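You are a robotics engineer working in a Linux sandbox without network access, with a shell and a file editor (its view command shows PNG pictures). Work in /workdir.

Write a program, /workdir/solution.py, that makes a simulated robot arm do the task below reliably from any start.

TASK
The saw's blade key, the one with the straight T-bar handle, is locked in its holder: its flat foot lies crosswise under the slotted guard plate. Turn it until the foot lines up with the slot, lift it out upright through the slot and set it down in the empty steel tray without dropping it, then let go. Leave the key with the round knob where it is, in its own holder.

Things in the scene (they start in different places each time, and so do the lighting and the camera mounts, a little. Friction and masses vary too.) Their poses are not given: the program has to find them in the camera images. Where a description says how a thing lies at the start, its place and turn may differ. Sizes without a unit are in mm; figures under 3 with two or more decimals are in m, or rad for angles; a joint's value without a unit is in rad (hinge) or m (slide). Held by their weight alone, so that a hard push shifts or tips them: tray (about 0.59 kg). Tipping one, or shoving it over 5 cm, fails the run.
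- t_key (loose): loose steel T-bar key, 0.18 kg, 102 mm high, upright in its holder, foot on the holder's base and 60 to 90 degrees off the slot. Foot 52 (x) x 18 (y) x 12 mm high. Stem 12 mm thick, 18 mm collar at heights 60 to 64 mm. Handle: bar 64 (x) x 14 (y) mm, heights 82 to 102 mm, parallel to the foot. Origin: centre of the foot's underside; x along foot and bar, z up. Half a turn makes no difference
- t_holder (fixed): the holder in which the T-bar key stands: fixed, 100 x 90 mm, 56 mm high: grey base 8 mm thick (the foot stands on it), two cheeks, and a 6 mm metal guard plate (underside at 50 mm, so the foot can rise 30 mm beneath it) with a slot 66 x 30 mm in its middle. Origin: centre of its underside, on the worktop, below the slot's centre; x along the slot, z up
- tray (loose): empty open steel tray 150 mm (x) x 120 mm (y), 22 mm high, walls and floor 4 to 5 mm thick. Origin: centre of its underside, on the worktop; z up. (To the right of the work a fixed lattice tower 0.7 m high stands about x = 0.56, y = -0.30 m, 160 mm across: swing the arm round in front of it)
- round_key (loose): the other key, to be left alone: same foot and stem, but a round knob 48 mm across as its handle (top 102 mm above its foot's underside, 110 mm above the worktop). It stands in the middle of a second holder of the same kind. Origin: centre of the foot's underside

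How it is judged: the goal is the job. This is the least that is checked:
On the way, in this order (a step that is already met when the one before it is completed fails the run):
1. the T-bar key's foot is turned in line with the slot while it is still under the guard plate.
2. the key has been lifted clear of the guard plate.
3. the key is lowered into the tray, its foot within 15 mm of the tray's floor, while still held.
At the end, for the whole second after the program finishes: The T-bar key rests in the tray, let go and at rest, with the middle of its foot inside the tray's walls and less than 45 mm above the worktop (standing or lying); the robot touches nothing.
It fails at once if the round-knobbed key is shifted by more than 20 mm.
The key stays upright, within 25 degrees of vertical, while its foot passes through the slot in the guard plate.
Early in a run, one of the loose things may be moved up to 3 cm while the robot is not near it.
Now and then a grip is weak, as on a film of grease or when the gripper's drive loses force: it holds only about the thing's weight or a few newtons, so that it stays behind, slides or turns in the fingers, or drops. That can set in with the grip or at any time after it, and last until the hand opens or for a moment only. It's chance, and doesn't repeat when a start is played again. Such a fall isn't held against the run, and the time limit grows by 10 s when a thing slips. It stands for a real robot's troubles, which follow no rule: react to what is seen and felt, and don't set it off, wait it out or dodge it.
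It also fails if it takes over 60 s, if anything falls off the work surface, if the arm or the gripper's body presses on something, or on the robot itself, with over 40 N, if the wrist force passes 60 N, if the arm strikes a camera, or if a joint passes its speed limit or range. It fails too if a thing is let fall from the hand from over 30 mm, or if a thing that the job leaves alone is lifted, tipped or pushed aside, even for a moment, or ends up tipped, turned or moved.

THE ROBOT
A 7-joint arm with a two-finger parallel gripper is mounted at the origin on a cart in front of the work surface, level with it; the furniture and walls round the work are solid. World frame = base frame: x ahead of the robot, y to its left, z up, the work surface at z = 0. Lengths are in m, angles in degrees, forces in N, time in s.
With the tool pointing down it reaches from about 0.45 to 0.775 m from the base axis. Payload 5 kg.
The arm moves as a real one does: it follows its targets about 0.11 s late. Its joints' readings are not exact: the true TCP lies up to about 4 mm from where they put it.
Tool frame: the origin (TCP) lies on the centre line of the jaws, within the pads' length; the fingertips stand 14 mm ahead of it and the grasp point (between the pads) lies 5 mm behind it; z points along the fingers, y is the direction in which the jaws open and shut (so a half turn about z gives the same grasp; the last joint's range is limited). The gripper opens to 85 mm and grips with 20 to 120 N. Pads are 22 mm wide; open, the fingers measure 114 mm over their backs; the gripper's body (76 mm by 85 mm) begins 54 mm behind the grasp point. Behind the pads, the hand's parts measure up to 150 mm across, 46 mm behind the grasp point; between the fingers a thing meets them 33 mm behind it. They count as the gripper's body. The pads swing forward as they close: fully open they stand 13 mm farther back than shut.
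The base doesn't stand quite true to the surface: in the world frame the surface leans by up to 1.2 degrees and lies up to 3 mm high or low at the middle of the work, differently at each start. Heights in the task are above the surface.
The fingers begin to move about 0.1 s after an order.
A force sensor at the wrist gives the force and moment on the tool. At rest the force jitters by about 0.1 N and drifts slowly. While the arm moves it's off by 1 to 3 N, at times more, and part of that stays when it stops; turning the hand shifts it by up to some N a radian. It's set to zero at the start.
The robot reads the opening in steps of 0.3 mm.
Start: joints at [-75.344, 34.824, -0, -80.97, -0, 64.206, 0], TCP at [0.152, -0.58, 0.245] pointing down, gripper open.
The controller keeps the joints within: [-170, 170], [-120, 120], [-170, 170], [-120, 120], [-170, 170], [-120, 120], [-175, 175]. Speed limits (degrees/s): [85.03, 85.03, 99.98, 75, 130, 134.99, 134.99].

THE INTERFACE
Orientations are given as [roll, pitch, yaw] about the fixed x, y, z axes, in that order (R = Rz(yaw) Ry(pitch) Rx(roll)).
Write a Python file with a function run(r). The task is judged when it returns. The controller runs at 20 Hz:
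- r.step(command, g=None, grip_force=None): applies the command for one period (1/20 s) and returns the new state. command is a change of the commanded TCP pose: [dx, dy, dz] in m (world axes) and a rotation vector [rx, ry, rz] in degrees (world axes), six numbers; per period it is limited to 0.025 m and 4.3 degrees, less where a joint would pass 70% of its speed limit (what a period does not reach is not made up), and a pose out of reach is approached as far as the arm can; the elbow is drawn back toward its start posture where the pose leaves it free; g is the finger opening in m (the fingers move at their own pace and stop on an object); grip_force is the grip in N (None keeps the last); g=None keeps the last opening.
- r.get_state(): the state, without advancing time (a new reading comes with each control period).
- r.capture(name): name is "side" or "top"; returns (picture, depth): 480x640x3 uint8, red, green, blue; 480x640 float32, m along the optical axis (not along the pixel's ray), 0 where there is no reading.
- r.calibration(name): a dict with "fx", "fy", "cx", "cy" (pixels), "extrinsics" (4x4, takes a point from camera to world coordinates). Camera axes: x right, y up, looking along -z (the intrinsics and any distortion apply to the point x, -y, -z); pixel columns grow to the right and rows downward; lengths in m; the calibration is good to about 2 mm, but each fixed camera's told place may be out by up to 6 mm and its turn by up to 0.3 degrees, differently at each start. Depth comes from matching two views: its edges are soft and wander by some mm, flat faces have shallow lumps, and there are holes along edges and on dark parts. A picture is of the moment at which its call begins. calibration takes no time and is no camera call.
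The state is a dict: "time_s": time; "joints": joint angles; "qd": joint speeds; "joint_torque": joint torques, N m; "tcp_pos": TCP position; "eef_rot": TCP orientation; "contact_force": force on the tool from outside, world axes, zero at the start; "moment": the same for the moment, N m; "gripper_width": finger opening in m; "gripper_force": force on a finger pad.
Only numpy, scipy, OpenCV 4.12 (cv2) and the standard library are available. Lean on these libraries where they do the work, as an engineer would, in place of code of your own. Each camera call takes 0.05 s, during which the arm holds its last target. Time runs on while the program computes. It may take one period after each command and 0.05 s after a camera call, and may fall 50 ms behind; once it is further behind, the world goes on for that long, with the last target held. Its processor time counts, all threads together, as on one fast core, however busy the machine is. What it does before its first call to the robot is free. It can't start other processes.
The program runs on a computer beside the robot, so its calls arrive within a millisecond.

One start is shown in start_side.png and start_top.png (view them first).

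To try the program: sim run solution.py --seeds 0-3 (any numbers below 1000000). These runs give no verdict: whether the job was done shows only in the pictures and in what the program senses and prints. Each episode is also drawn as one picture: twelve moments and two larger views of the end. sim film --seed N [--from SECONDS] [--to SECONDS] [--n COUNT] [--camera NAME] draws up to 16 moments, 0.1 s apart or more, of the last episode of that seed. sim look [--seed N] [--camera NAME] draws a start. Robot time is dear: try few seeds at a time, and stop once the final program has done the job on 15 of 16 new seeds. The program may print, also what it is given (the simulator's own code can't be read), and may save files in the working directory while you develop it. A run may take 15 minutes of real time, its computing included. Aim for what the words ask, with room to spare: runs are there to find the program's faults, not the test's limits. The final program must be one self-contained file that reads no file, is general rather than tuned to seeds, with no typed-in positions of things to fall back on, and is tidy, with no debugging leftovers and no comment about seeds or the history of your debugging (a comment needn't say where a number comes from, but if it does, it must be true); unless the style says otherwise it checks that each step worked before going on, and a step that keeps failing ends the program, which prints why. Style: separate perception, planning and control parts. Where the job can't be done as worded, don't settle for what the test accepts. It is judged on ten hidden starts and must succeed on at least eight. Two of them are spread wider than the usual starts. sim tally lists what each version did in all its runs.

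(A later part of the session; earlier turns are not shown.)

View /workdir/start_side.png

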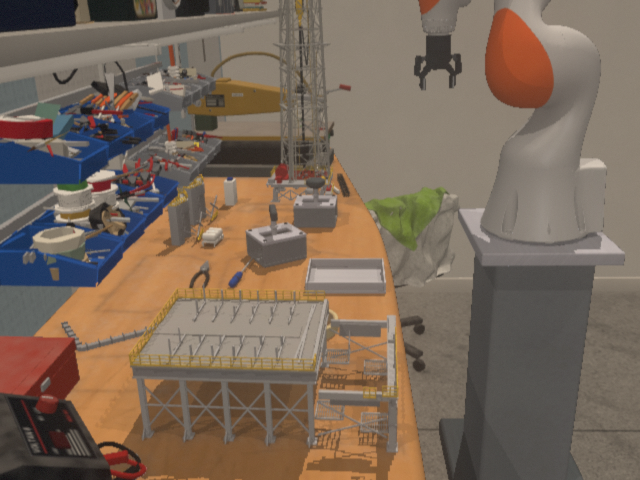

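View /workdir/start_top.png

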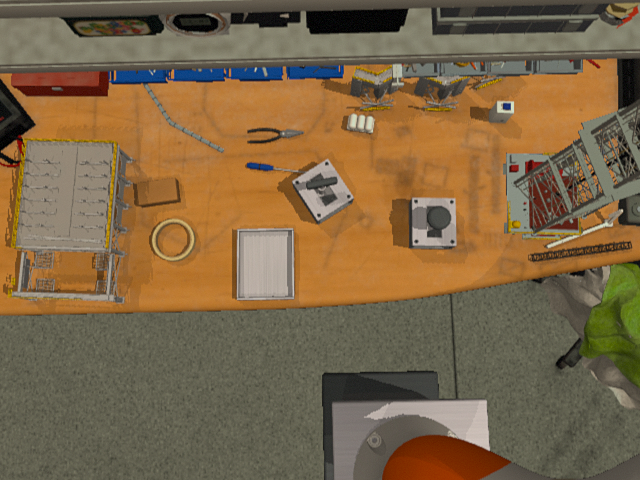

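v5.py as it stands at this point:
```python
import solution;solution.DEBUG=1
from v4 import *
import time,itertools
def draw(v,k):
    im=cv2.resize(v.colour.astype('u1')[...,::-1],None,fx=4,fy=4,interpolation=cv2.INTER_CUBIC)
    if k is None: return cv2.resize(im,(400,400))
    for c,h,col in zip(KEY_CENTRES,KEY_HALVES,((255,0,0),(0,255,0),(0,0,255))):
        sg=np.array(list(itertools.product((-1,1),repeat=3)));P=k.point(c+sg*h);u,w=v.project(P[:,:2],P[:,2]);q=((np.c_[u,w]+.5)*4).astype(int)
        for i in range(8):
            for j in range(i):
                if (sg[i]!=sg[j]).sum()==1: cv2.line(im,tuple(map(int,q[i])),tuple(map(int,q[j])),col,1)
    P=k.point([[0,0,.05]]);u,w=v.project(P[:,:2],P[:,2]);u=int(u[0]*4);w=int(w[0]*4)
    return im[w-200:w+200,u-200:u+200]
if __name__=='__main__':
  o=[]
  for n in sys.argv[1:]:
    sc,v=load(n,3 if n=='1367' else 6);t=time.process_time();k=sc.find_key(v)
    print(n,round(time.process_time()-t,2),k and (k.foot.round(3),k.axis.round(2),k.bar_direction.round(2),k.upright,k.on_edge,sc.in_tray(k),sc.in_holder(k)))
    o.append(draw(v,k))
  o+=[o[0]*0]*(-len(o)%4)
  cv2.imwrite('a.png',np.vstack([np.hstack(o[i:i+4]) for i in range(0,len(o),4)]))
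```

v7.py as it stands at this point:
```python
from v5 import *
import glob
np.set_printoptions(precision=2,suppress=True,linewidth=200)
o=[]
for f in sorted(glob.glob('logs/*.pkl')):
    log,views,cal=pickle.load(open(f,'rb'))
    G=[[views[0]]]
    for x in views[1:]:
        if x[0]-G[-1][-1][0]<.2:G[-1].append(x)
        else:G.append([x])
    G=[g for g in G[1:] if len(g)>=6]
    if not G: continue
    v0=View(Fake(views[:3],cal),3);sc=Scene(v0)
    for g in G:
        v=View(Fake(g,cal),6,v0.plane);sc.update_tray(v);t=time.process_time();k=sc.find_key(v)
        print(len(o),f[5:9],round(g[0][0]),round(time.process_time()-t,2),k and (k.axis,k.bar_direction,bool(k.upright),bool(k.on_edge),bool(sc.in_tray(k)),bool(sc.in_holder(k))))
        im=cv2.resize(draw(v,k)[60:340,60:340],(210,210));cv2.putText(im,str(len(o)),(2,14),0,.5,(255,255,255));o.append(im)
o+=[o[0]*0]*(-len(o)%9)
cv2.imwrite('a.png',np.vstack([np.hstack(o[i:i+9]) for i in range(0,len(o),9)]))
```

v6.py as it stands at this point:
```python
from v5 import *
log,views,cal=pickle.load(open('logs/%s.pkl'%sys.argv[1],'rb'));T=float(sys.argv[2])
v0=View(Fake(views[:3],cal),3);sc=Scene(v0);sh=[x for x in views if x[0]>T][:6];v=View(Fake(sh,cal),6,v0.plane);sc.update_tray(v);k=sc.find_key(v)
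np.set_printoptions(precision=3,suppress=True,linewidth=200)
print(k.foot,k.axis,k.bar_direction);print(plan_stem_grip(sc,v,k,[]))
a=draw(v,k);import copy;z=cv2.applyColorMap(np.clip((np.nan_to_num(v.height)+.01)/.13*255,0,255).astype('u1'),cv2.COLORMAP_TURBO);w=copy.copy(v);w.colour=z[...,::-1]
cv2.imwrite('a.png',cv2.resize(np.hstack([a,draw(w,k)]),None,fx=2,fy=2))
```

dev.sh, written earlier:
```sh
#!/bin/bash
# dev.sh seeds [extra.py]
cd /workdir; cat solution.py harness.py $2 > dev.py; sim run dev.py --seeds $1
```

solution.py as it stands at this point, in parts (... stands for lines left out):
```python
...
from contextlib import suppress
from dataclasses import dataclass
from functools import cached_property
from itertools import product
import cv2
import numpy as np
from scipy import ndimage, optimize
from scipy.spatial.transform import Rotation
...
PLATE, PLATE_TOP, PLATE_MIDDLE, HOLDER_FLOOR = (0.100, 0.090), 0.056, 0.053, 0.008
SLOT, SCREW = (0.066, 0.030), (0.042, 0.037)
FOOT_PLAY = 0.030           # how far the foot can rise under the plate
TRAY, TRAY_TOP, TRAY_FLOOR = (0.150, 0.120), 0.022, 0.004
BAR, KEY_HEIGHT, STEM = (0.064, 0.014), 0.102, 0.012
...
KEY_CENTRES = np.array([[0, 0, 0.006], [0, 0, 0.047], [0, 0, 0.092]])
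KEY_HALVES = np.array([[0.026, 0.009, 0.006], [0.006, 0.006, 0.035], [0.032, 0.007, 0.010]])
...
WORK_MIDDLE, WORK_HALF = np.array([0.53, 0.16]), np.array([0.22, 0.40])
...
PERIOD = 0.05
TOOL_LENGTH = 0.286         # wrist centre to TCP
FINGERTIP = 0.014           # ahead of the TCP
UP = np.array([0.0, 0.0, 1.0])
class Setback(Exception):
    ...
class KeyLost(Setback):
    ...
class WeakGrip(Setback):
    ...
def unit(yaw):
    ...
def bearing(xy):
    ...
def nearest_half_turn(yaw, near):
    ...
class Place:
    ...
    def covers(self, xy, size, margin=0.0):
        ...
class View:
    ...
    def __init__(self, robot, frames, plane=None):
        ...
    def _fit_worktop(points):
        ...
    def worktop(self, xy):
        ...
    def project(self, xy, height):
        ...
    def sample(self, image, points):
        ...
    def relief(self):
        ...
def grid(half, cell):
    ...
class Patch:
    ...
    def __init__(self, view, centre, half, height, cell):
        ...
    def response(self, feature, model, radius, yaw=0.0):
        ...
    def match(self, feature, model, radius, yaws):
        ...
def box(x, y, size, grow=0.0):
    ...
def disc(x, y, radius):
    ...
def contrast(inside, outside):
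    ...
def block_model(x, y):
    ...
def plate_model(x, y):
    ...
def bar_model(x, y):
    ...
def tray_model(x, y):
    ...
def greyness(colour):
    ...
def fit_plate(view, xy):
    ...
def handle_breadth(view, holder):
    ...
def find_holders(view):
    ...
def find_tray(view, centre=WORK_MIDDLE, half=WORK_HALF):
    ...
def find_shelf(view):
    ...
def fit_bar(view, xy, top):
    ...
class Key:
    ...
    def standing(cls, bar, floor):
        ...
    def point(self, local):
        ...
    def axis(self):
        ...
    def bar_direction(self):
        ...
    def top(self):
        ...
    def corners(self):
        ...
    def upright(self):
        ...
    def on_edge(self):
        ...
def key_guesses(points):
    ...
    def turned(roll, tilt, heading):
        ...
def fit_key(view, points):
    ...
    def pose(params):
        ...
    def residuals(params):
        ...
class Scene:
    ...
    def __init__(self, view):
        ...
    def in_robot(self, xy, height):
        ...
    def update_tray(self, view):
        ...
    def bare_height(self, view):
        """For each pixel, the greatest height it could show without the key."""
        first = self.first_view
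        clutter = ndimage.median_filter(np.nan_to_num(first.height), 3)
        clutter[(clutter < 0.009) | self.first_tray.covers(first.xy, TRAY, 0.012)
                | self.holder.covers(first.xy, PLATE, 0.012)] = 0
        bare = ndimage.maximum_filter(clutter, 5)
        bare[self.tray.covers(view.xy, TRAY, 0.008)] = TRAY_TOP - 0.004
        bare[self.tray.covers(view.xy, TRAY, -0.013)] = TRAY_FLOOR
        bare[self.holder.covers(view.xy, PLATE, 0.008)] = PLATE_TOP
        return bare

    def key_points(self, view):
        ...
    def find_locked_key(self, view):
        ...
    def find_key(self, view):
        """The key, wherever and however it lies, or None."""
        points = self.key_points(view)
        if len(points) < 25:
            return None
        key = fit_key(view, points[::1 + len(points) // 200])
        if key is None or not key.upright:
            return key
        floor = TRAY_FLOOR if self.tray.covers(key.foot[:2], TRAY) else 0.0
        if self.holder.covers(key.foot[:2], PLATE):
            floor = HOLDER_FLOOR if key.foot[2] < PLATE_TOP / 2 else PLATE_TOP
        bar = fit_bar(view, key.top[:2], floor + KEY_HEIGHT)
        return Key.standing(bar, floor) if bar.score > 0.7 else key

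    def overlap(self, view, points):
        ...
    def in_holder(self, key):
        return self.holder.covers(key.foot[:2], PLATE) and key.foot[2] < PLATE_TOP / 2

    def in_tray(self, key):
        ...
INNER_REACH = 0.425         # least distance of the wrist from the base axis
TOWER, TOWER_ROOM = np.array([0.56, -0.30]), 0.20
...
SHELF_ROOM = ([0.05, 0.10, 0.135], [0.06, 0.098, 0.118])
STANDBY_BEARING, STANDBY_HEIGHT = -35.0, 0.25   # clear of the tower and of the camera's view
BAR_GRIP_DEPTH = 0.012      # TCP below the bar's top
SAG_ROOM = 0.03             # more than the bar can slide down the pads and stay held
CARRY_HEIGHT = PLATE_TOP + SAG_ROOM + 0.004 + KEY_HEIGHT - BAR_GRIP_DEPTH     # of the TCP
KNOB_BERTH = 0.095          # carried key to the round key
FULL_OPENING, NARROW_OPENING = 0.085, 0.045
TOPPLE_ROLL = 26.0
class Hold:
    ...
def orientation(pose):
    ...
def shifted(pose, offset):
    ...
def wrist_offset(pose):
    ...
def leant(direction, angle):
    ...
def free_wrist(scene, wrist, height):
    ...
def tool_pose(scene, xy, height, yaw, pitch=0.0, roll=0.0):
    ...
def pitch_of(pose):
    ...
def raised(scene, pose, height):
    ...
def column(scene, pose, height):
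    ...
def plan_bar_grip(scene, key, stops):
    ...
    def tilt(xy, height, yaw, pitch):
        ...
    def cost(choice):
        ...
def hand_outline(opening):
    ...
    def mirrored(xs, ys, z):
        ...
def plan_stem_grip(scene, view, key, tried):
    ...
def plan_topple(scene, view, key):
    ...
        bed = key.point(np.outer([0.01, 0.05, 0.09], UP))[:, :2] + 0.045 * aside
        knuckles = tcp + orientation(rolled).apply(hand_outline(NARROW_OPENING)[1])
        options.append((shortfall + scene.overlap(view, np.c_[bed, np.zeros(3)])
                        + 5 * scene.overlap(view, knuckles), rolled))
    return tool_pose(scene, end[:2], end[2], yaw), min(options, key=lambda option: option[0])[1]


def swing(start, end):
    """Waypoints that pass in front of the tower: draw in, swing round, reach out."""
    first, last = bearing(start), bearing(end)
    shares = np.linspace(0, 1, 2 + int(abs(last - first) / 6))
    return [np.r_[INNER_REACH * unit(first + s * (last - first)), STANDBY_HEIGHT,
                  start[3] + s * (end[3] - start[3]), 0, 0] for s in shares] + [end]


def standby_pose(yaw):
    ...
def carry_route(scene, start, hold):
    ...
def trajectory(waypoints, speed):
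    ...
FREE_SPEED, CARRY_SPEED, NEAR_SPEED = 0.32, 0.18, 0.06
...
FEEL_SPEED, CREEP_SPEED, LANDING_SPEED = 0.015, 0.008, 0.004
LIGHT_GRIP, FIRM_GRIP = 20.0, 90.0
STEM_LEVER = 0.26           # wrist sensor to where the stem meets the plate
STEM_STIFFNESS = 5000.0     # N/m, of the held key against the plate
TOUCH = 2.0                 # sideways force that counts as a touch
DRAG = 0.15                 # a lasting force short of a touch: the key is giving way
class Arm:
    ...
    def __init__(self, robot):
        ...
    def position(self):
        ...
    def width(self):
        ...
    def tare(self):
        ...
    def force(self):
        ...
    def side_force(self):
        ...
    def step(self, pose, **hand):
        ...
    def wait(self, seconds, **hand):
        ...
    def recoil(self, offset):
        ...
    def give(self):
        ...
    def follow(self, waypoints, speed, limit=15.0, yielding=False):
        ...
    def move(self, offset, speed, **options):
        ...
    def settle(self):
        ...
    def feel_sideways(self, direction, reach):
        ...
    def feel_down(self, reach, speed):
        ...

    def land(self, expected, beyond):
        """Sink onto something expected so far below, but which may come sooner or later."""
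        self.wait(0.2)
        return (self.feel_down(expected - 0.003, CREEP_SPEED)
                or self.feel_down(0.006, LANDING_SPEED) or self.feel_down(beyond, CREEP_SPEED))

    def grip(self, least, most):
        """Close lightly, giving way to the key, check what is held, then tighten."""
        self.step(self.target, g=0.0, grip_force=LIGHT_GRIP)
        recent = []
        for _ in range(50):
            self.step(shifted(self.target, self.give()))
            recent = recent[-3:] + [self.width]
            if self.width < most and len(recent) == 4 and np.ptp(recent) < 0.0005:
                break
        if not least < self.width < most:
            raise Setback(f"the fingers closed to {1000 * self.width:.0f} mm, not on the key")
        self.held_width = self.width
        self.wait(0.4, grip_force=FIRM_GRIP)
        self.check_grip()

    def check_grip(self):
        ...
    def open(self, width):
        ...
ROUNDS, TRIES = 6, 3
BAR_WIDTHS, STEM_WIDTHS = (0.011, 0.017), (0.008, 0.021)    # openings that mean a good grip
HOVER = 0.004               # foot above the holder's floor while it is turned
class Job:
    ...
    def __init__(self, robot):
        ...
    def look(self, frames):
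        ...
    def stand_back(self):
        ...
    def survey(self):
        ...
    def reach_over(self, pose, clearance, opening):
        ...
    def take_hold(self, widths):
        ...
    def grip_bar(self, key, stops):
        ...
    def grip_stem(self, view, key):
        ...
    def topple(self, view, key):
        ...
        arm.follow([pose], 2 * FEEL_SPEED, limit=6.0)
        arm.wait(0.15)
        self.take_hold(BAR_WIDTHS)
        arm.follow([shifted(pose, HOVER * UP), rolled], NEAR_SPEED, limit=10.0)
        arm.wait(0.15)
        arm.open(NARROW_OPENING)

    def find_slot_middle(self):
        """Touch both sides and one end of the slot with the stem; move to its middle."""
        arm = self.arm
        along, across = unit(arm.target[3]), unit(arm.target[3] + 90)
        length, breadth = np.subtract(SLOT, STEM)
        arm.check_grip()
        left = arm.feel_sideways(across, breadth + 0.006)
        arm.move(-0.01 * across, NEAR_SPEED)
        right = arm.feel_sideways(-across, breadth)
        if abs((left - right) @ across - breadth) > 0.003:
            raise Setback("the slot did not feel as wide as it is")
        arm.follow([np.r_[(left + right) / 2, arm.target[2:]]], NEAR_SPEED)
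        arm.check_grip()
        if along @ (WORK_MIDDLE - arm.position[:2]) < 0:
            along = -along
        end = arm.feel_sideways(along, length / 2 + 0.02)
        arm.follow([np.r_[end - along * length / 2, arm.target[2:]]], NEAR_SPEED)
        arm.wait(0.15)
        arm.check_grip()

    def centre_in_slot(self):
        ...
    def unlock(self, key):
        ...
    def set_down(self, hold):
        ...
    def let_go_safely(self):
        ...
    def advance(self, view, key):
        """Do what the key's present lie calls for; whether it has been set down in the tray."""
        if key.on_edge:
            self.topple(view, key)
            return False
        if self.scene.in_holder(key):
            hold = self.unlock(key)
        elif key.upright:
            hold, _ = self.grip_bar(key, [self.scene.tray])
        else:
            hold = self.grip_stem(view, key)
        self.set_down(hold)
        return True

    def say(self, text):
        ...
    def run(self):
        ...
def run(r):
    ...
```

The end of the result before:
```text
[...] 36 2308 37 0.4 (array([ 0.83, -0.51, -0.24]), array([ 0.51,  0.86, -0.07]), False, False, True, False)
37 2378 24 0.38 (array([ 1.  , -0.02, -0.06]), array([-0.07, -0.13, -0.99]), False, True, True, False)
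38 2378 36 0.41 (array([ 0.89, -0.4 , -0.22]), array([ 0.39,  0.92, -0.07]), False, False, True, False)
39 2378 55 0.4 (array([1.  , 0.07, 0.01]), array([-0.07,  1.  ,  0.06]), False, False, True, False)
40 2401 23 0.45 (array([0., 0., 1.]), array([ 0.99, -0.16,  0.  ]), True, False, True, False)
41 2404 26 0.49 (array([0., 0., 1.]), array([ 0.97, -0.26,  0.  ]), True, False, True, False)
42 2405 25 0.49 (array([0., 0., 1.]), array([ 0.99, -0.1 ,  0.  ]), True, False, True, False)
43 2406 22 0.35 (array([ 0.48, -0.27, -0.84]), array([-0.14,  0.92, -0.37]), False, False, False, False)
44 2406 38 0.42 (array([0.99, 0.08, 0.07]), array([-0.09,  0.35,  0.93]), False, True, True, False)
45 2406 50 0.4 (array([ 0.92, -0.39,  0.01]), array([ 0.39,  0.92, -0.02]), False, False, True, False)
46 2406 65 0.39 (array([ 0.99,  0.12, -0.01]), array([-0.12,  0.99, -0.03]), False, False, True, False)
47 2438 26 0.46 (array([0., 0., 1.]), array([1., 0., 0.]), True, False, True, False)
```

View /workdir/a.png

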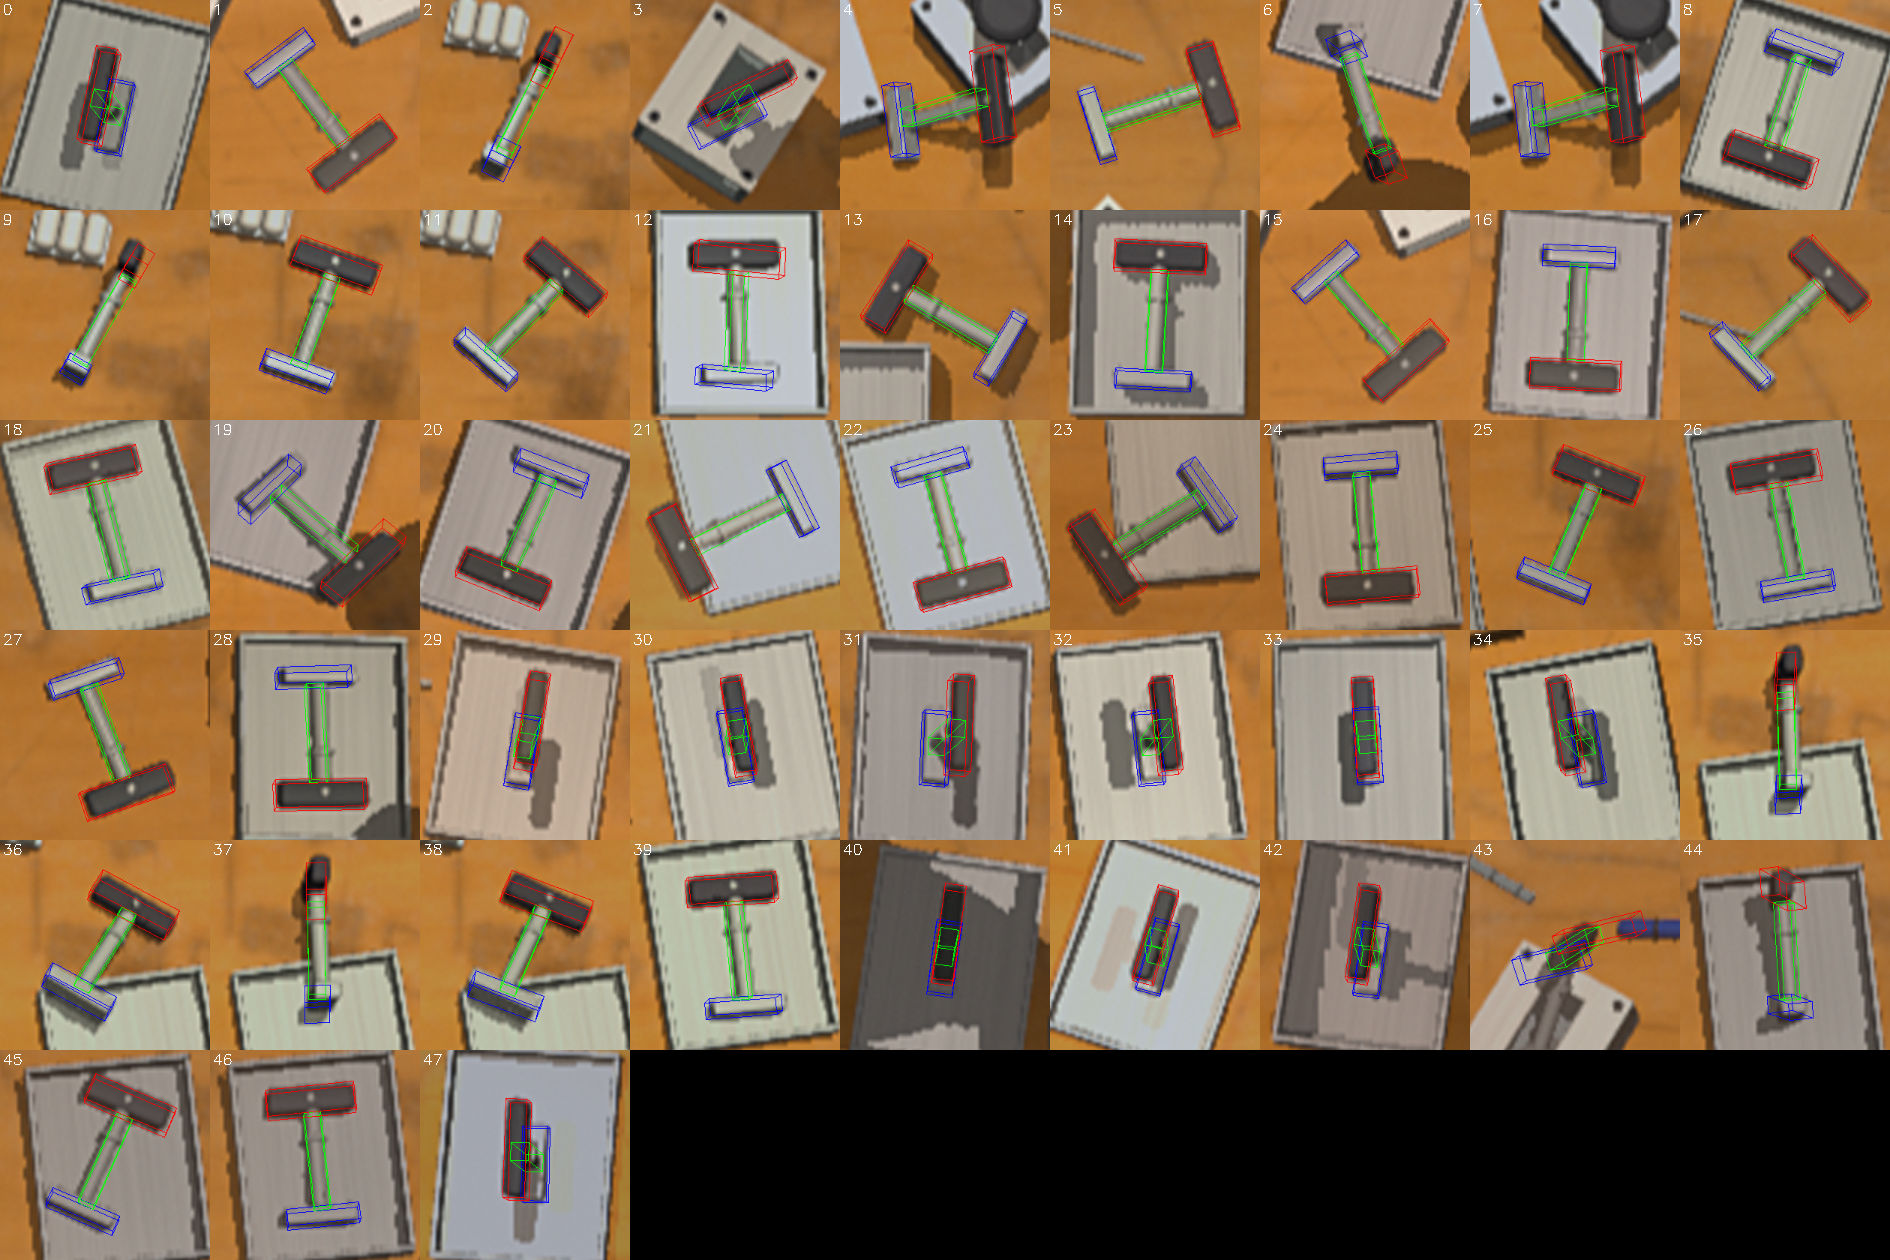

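```bash
cd /workdir; cat > v8.py <<'E'
from v5 import *
log,views,cal=pickle.load(open('logs/2406.pkl','rb'))
v0=View(Fake(views[:3],cal),3);sc=Scene(v0);sh=[x for x in views if x[0]>21][:6];v=View(Fake(sh,cal),6,v0.plane)
P=sc.key_points(v);print(len(P),P.min(0),P.max(0))
d=P[:,:2]-sc.holder.xy;a=d@unit(sc.holder.yaw);b=d@unit(sc.holder.yaw+90)
m=sc.holder.covers(v.xy,(.18,.03));d=v.xy[m]-sc.holder.xy
I=np.zeros((600,1000,3),'u1')
for x,z in zip(d@unit(sc.holder.yaw),v.height[m]): cv2.circle(I,(int(400+x*5000),int(580-z*5000)),2,(128,128,128),-1)
for x,z in zip(a,P[:,2]): cv2.circle(I,(int(400+x*5000),int(580-z*5000)),3,(0,255,0),-1)
cv2.imwrite('a.png',I)
E
python3 v8.py
```

View /workdir/a.png

```text
56 [0.61786647 0.30684496 0.00607726] [0.67802896 0.35522466 0.10020339]
```

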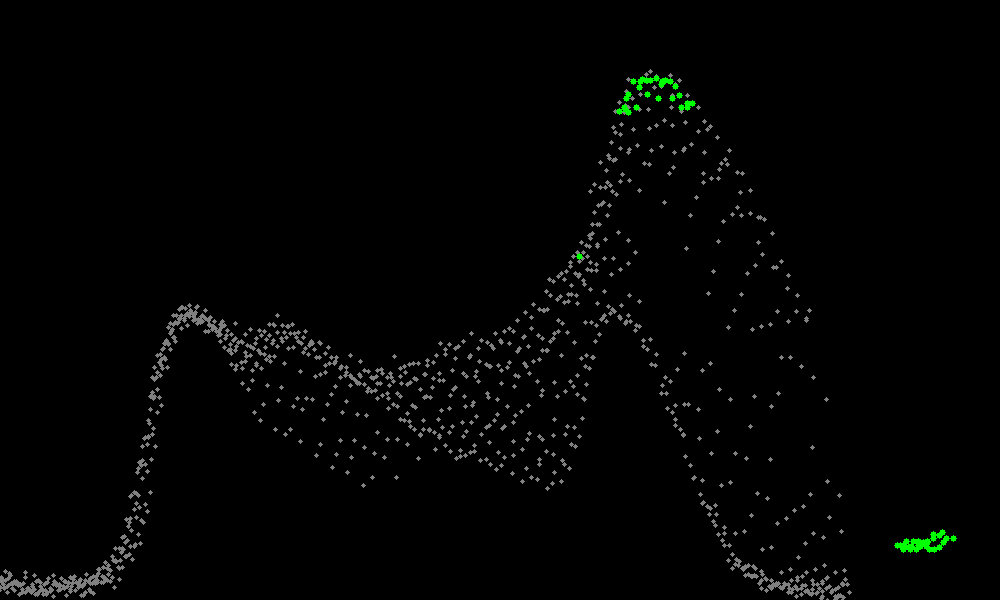

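```bash
cd /workdir; python3 - <<'E'
s=open('solution.py').read()
def rep(a,b):
    global s
    assert s.count(a)==1,a
    s=s.replace(a,b)
rep('''        clutter = ndimage.median_filter(np.nan_to_num(first.height), 3)
        clutter[(clutter < 0.009) | self.first_tray.covers(first.xy, TRAY, 0.012)
''','''        clutter = ndimage.median_filter(np.nan_to_num(first.height), 3).clip(0.008)
        clutter[(greyness(first.colour) < 0.5) | self.first_tray.covers(first.xy, TRAY, 0.012)
''')
rep("if len(points) < 25:","if len(points) < 15:")
open('solution.py','w').write(s)
E
python3 v7.py | awk '{print $1,$2,$3,$(NF-3),$(NF-2),$(NF-1),$NF}' | tr '\n' ';' ; python3 v6.py 2406 21
```

View /workdir/a.png

```text
0 1511 28 True, False, True, False);1 1568 22 False, False, False, False);2 1569 21 False, True, False, False);3 1570 14 True, False, False, True);4 1571 21 False, False, False, False);5 1604 23 False, False, False, False);6 1612 21 False, True, True, False);7 1791 21 False, False, False, False);8 1791 42 False, False, True, False);9 1792 21 False, True, False, False);10 1792 32 False, False, False, False);11 1792 44 False, False, False, False);12 1792 62 False, False, True, False);13 1794 21 False, False, False, False);14 1794 39 False, False, True, False);15 1795 23 False, False, False, False);16 1795 40 False, False, True, False);17 1829 24 False, False, False, False);18 1829 42 False, False, True, False);19 1986 21 False, False, True, False);20 1986 40 False, False, True, False);21 1988 23 False, False, True, False);22 1988 42 False, False, True, False);23 1993 21 False, False, True, False);24 1993 39 False, False, True, False);25 2021 21 False, False, False, False);26 2021 37 False, False, True, False);27 2024 21 False, False, False, False);28 2024 36 False, False, True, False);29 2143 28 True, False, True, False);30 2146 27 True, False, True, False);31 2147 25 True, False, True, False);32 2149 29 True, False, True, False);33 2176 26 True, False, True, False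);34 2179 26 True, False, True, False);35 2308 24 False, True, True, False);36 2308 37 False, False, True, False);37 2378 24 False, True, True, False);38 2378 36 False, False, True, False);39 2378 55 False, False, True, False);40 2401 23 True, False, True, False);41 2404 26 True, False, True, False);42 2405 25 True, False, True, False);43 2406 22 False, True, False, True);44 2406 38 False, True, True, False);45 2406 50 False, False, True, False);46 2406 65 False, False, True, False);47 2438 26 True, False, True, False);[0.57  0.381 0.023] [ 0.801 -0.34   0.493] [ 0.446 -0.21  -0.87 ]
(array([  0.618,   0.36 ,   0.057, -23.022,  -5.777, -13.594]), 0.045, np.float64(0.01788915030141716), Hold(pitch=np.float64(8.770902526877093), hang=np.float64(0.035959353747903496), lead=np.float64(-0.01023679539953105), foot_first=np.False_))
```

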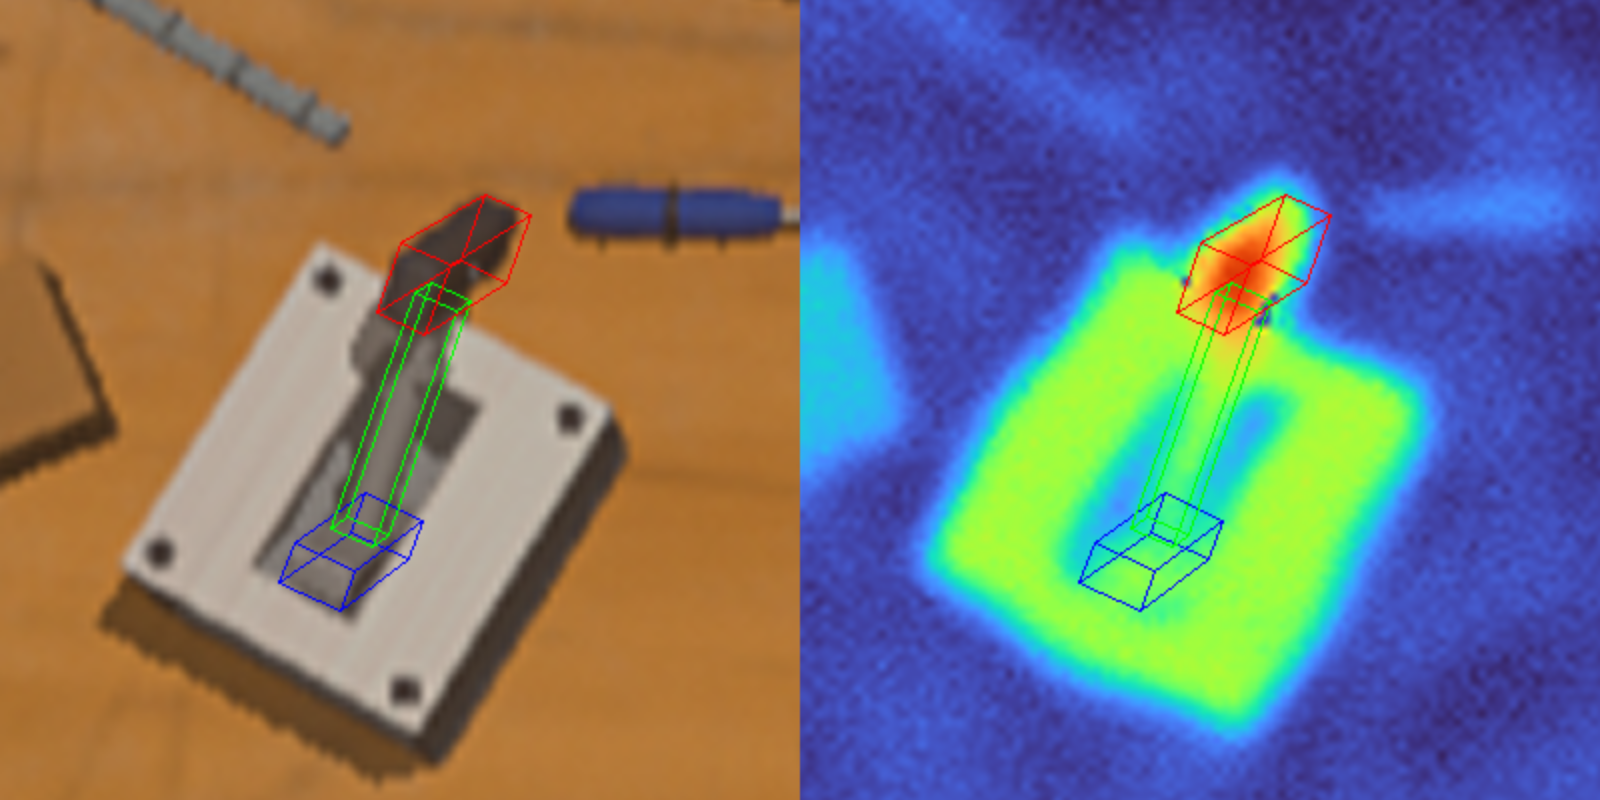

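```bash
cd /workdir; python3 - <<'E'
s=open('solution.py').read()
def rep(a,b):
    global s
    assert s.count(a)==1,a
    s=s.replace(a,b)
rep("def swing(",'''def plan_stand_up(scene, key):
    """For a key that has fallen over along the slot: a grip on the bar, and the path that
    tucks the foot under the plate and draws the bar over the slot's far end. The plate
    holds the foot back, so that the key turns upright in a light grip."""
    off_centre = 0.016
    grip = max((key.point([side * off_centre, 0, 0.092]) for side in (-1, 1)), key=lambda p: p[2])
    yaw = nearest_half_turn(scene.holder.yaw, bearing(grip))
    inward = -np.sign(key.axis[:2] @ unit(yaw)) * unit(yaw)
    high = HOLDER_FLOOR + KEY_HEIGHT + HOVER
    far = (SLOT[0] - STEM) / 2 + off_centre - 0.008
    path = [(grip[:2], grip[2]), (grip[:2] + 0.012 * inward, grip[2] + 0.002),
            (scene.holder.xy, high), (scene.holder.xy + far * inward, high),
            (scene.holder.xy + off_centre * inward, high - 0.006)]
    return [tool_pose(scene, xy, height, yaw) for xy, height in path]


def swing(''')
rep('''    def grip(self, least, most):
        """Close lightly, giving way to the key, check what is held, then tighten."""''','''    def pinch(self, least, most):
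        """Close lightly, giving way to the key, and check what is held."""''')
rep('''        self.held_width = self.width
''','''        self.held_width = self.width

    def grip(self, least, most):
        self.pinch(least, most)
''')
rep("    def find_slot_middle(self):",'''    def stand_up(self, key):
        """Right a key that leans in the slot, so that it can come out upright."""
        arm = self.arm
        pose, *path = plan_stand_up(self.scene, key)
        self.reach_over(pose, 0.03, NARROW_OPENING)
        arm.follow([pose], 2 * FEEL_SPEED, limit=6.0)
        arm.wait(0.15)
        self.rest_z = pose[2]
        arm.pinch(*BAR_WIDTHS)
        arm.follow(path, 2 * FEEL_SPEED, limit=20.0)
        arm.wait(0.15)
        arm.open(NARROW_OPENING)

    def find_slot_middle(self):''')
rep('''        if key.on_edge:
''','''        if self.scene.in_holder(key) and abs(key.bar_direction[2]) > 0.4:
            self.stand_up(key)
            return False
        if key.on_edge:
''')
rep("return self.holder.covers(key.foot[:2], PLATE) and key.foot[2] < PLATE_TOP / 2","return self.holder.covers(key.foot[:2], PLATE) and key.foot[2] < PLATE_TOP - 0.012")
open('solution.py','w').write(s)
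E
cat > lean.py <<'E'
# knock the key over along the slot: carry it to the slot's end pitched over, then let go
_u=Job.unlock
def unlock(self,key):
    if self.robot.fired: return _u(self,key)
    self.robot.fired=True; arm=self.arm; sc=self.scene
    self.grip_bar(key,[sc.holder]); arm.move(.012*UP,.05); p=arm.target.copy(); p[3]=sc.holder.yaw; p[:2]=sc.holder.xy; arm.follow([p],.06,yielding=True); self.find_slot_middle()
    arm.open(.03); arm.move(.03*UP,.1); arm.wait(.3,g=0.); u=unit(p[3]); arm.move(np.r_[-.065*u,0],.1); arm.move(-.03*UP,.1)
    arm.move(np.r_[.115*u,0],.25,limit=50)
    raise Setback('knocked over on purpose')
E
./dev.sh 21 drop2.py
```

```text
seed 21: ran (62.87 s, 2.52 s of it while the program computed)
  peaks (forces smoothed over 0.04 s; joint_speed as a share of its limit): {'wrist_N': 14.99, 'joint_speed': 0.51}
  printed:
      key 2.5s [0.58  0.376 0.008] [0. 0. 1.] [ 0.26 -0.97  0.  ] tray [0.593 0.124]
      carry to [0.608 0.1  ] pitch -4
    injected drop in set_down/follow 0.174
    17.4 s: the key slipped out of the fingers
      key 21.2s [0.557 0.354 0.025] [ 0.85 -0.21  0.48] [ 0.47 -0.09 -0.88] tray [0.608 0.1  ]
      key 36.0s [0.574 0.378 0.008] [0. 0. 1.] [ 0.89 -0.45  0.  ] tray [0.608 0.1  ]
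      carry to [0.608 0.1  ] pitch -8
      final foot in tray frame [1. 3. 4.] axis [0. 0. 1.]
    60.5 s: done: the key rests in the tray
    /workdir/logs/2640.pkl stand_back@0.1 unlock@3.2 set_down@16.5 let_go_safely@17.5 stand_back@17.9 stand_up@22.0 stand_back@32.1 unlock@36.9 set_down@50.3 stand_back@57.8
    holder [0.586 0.371] bias [-4.5 -6. ] shelf 0.691 tray [0.608 0.1  ] moved [ 15. -24.]
seed 21 drawn, picture: /workdir/pics/film_69_21.png
1 run
```

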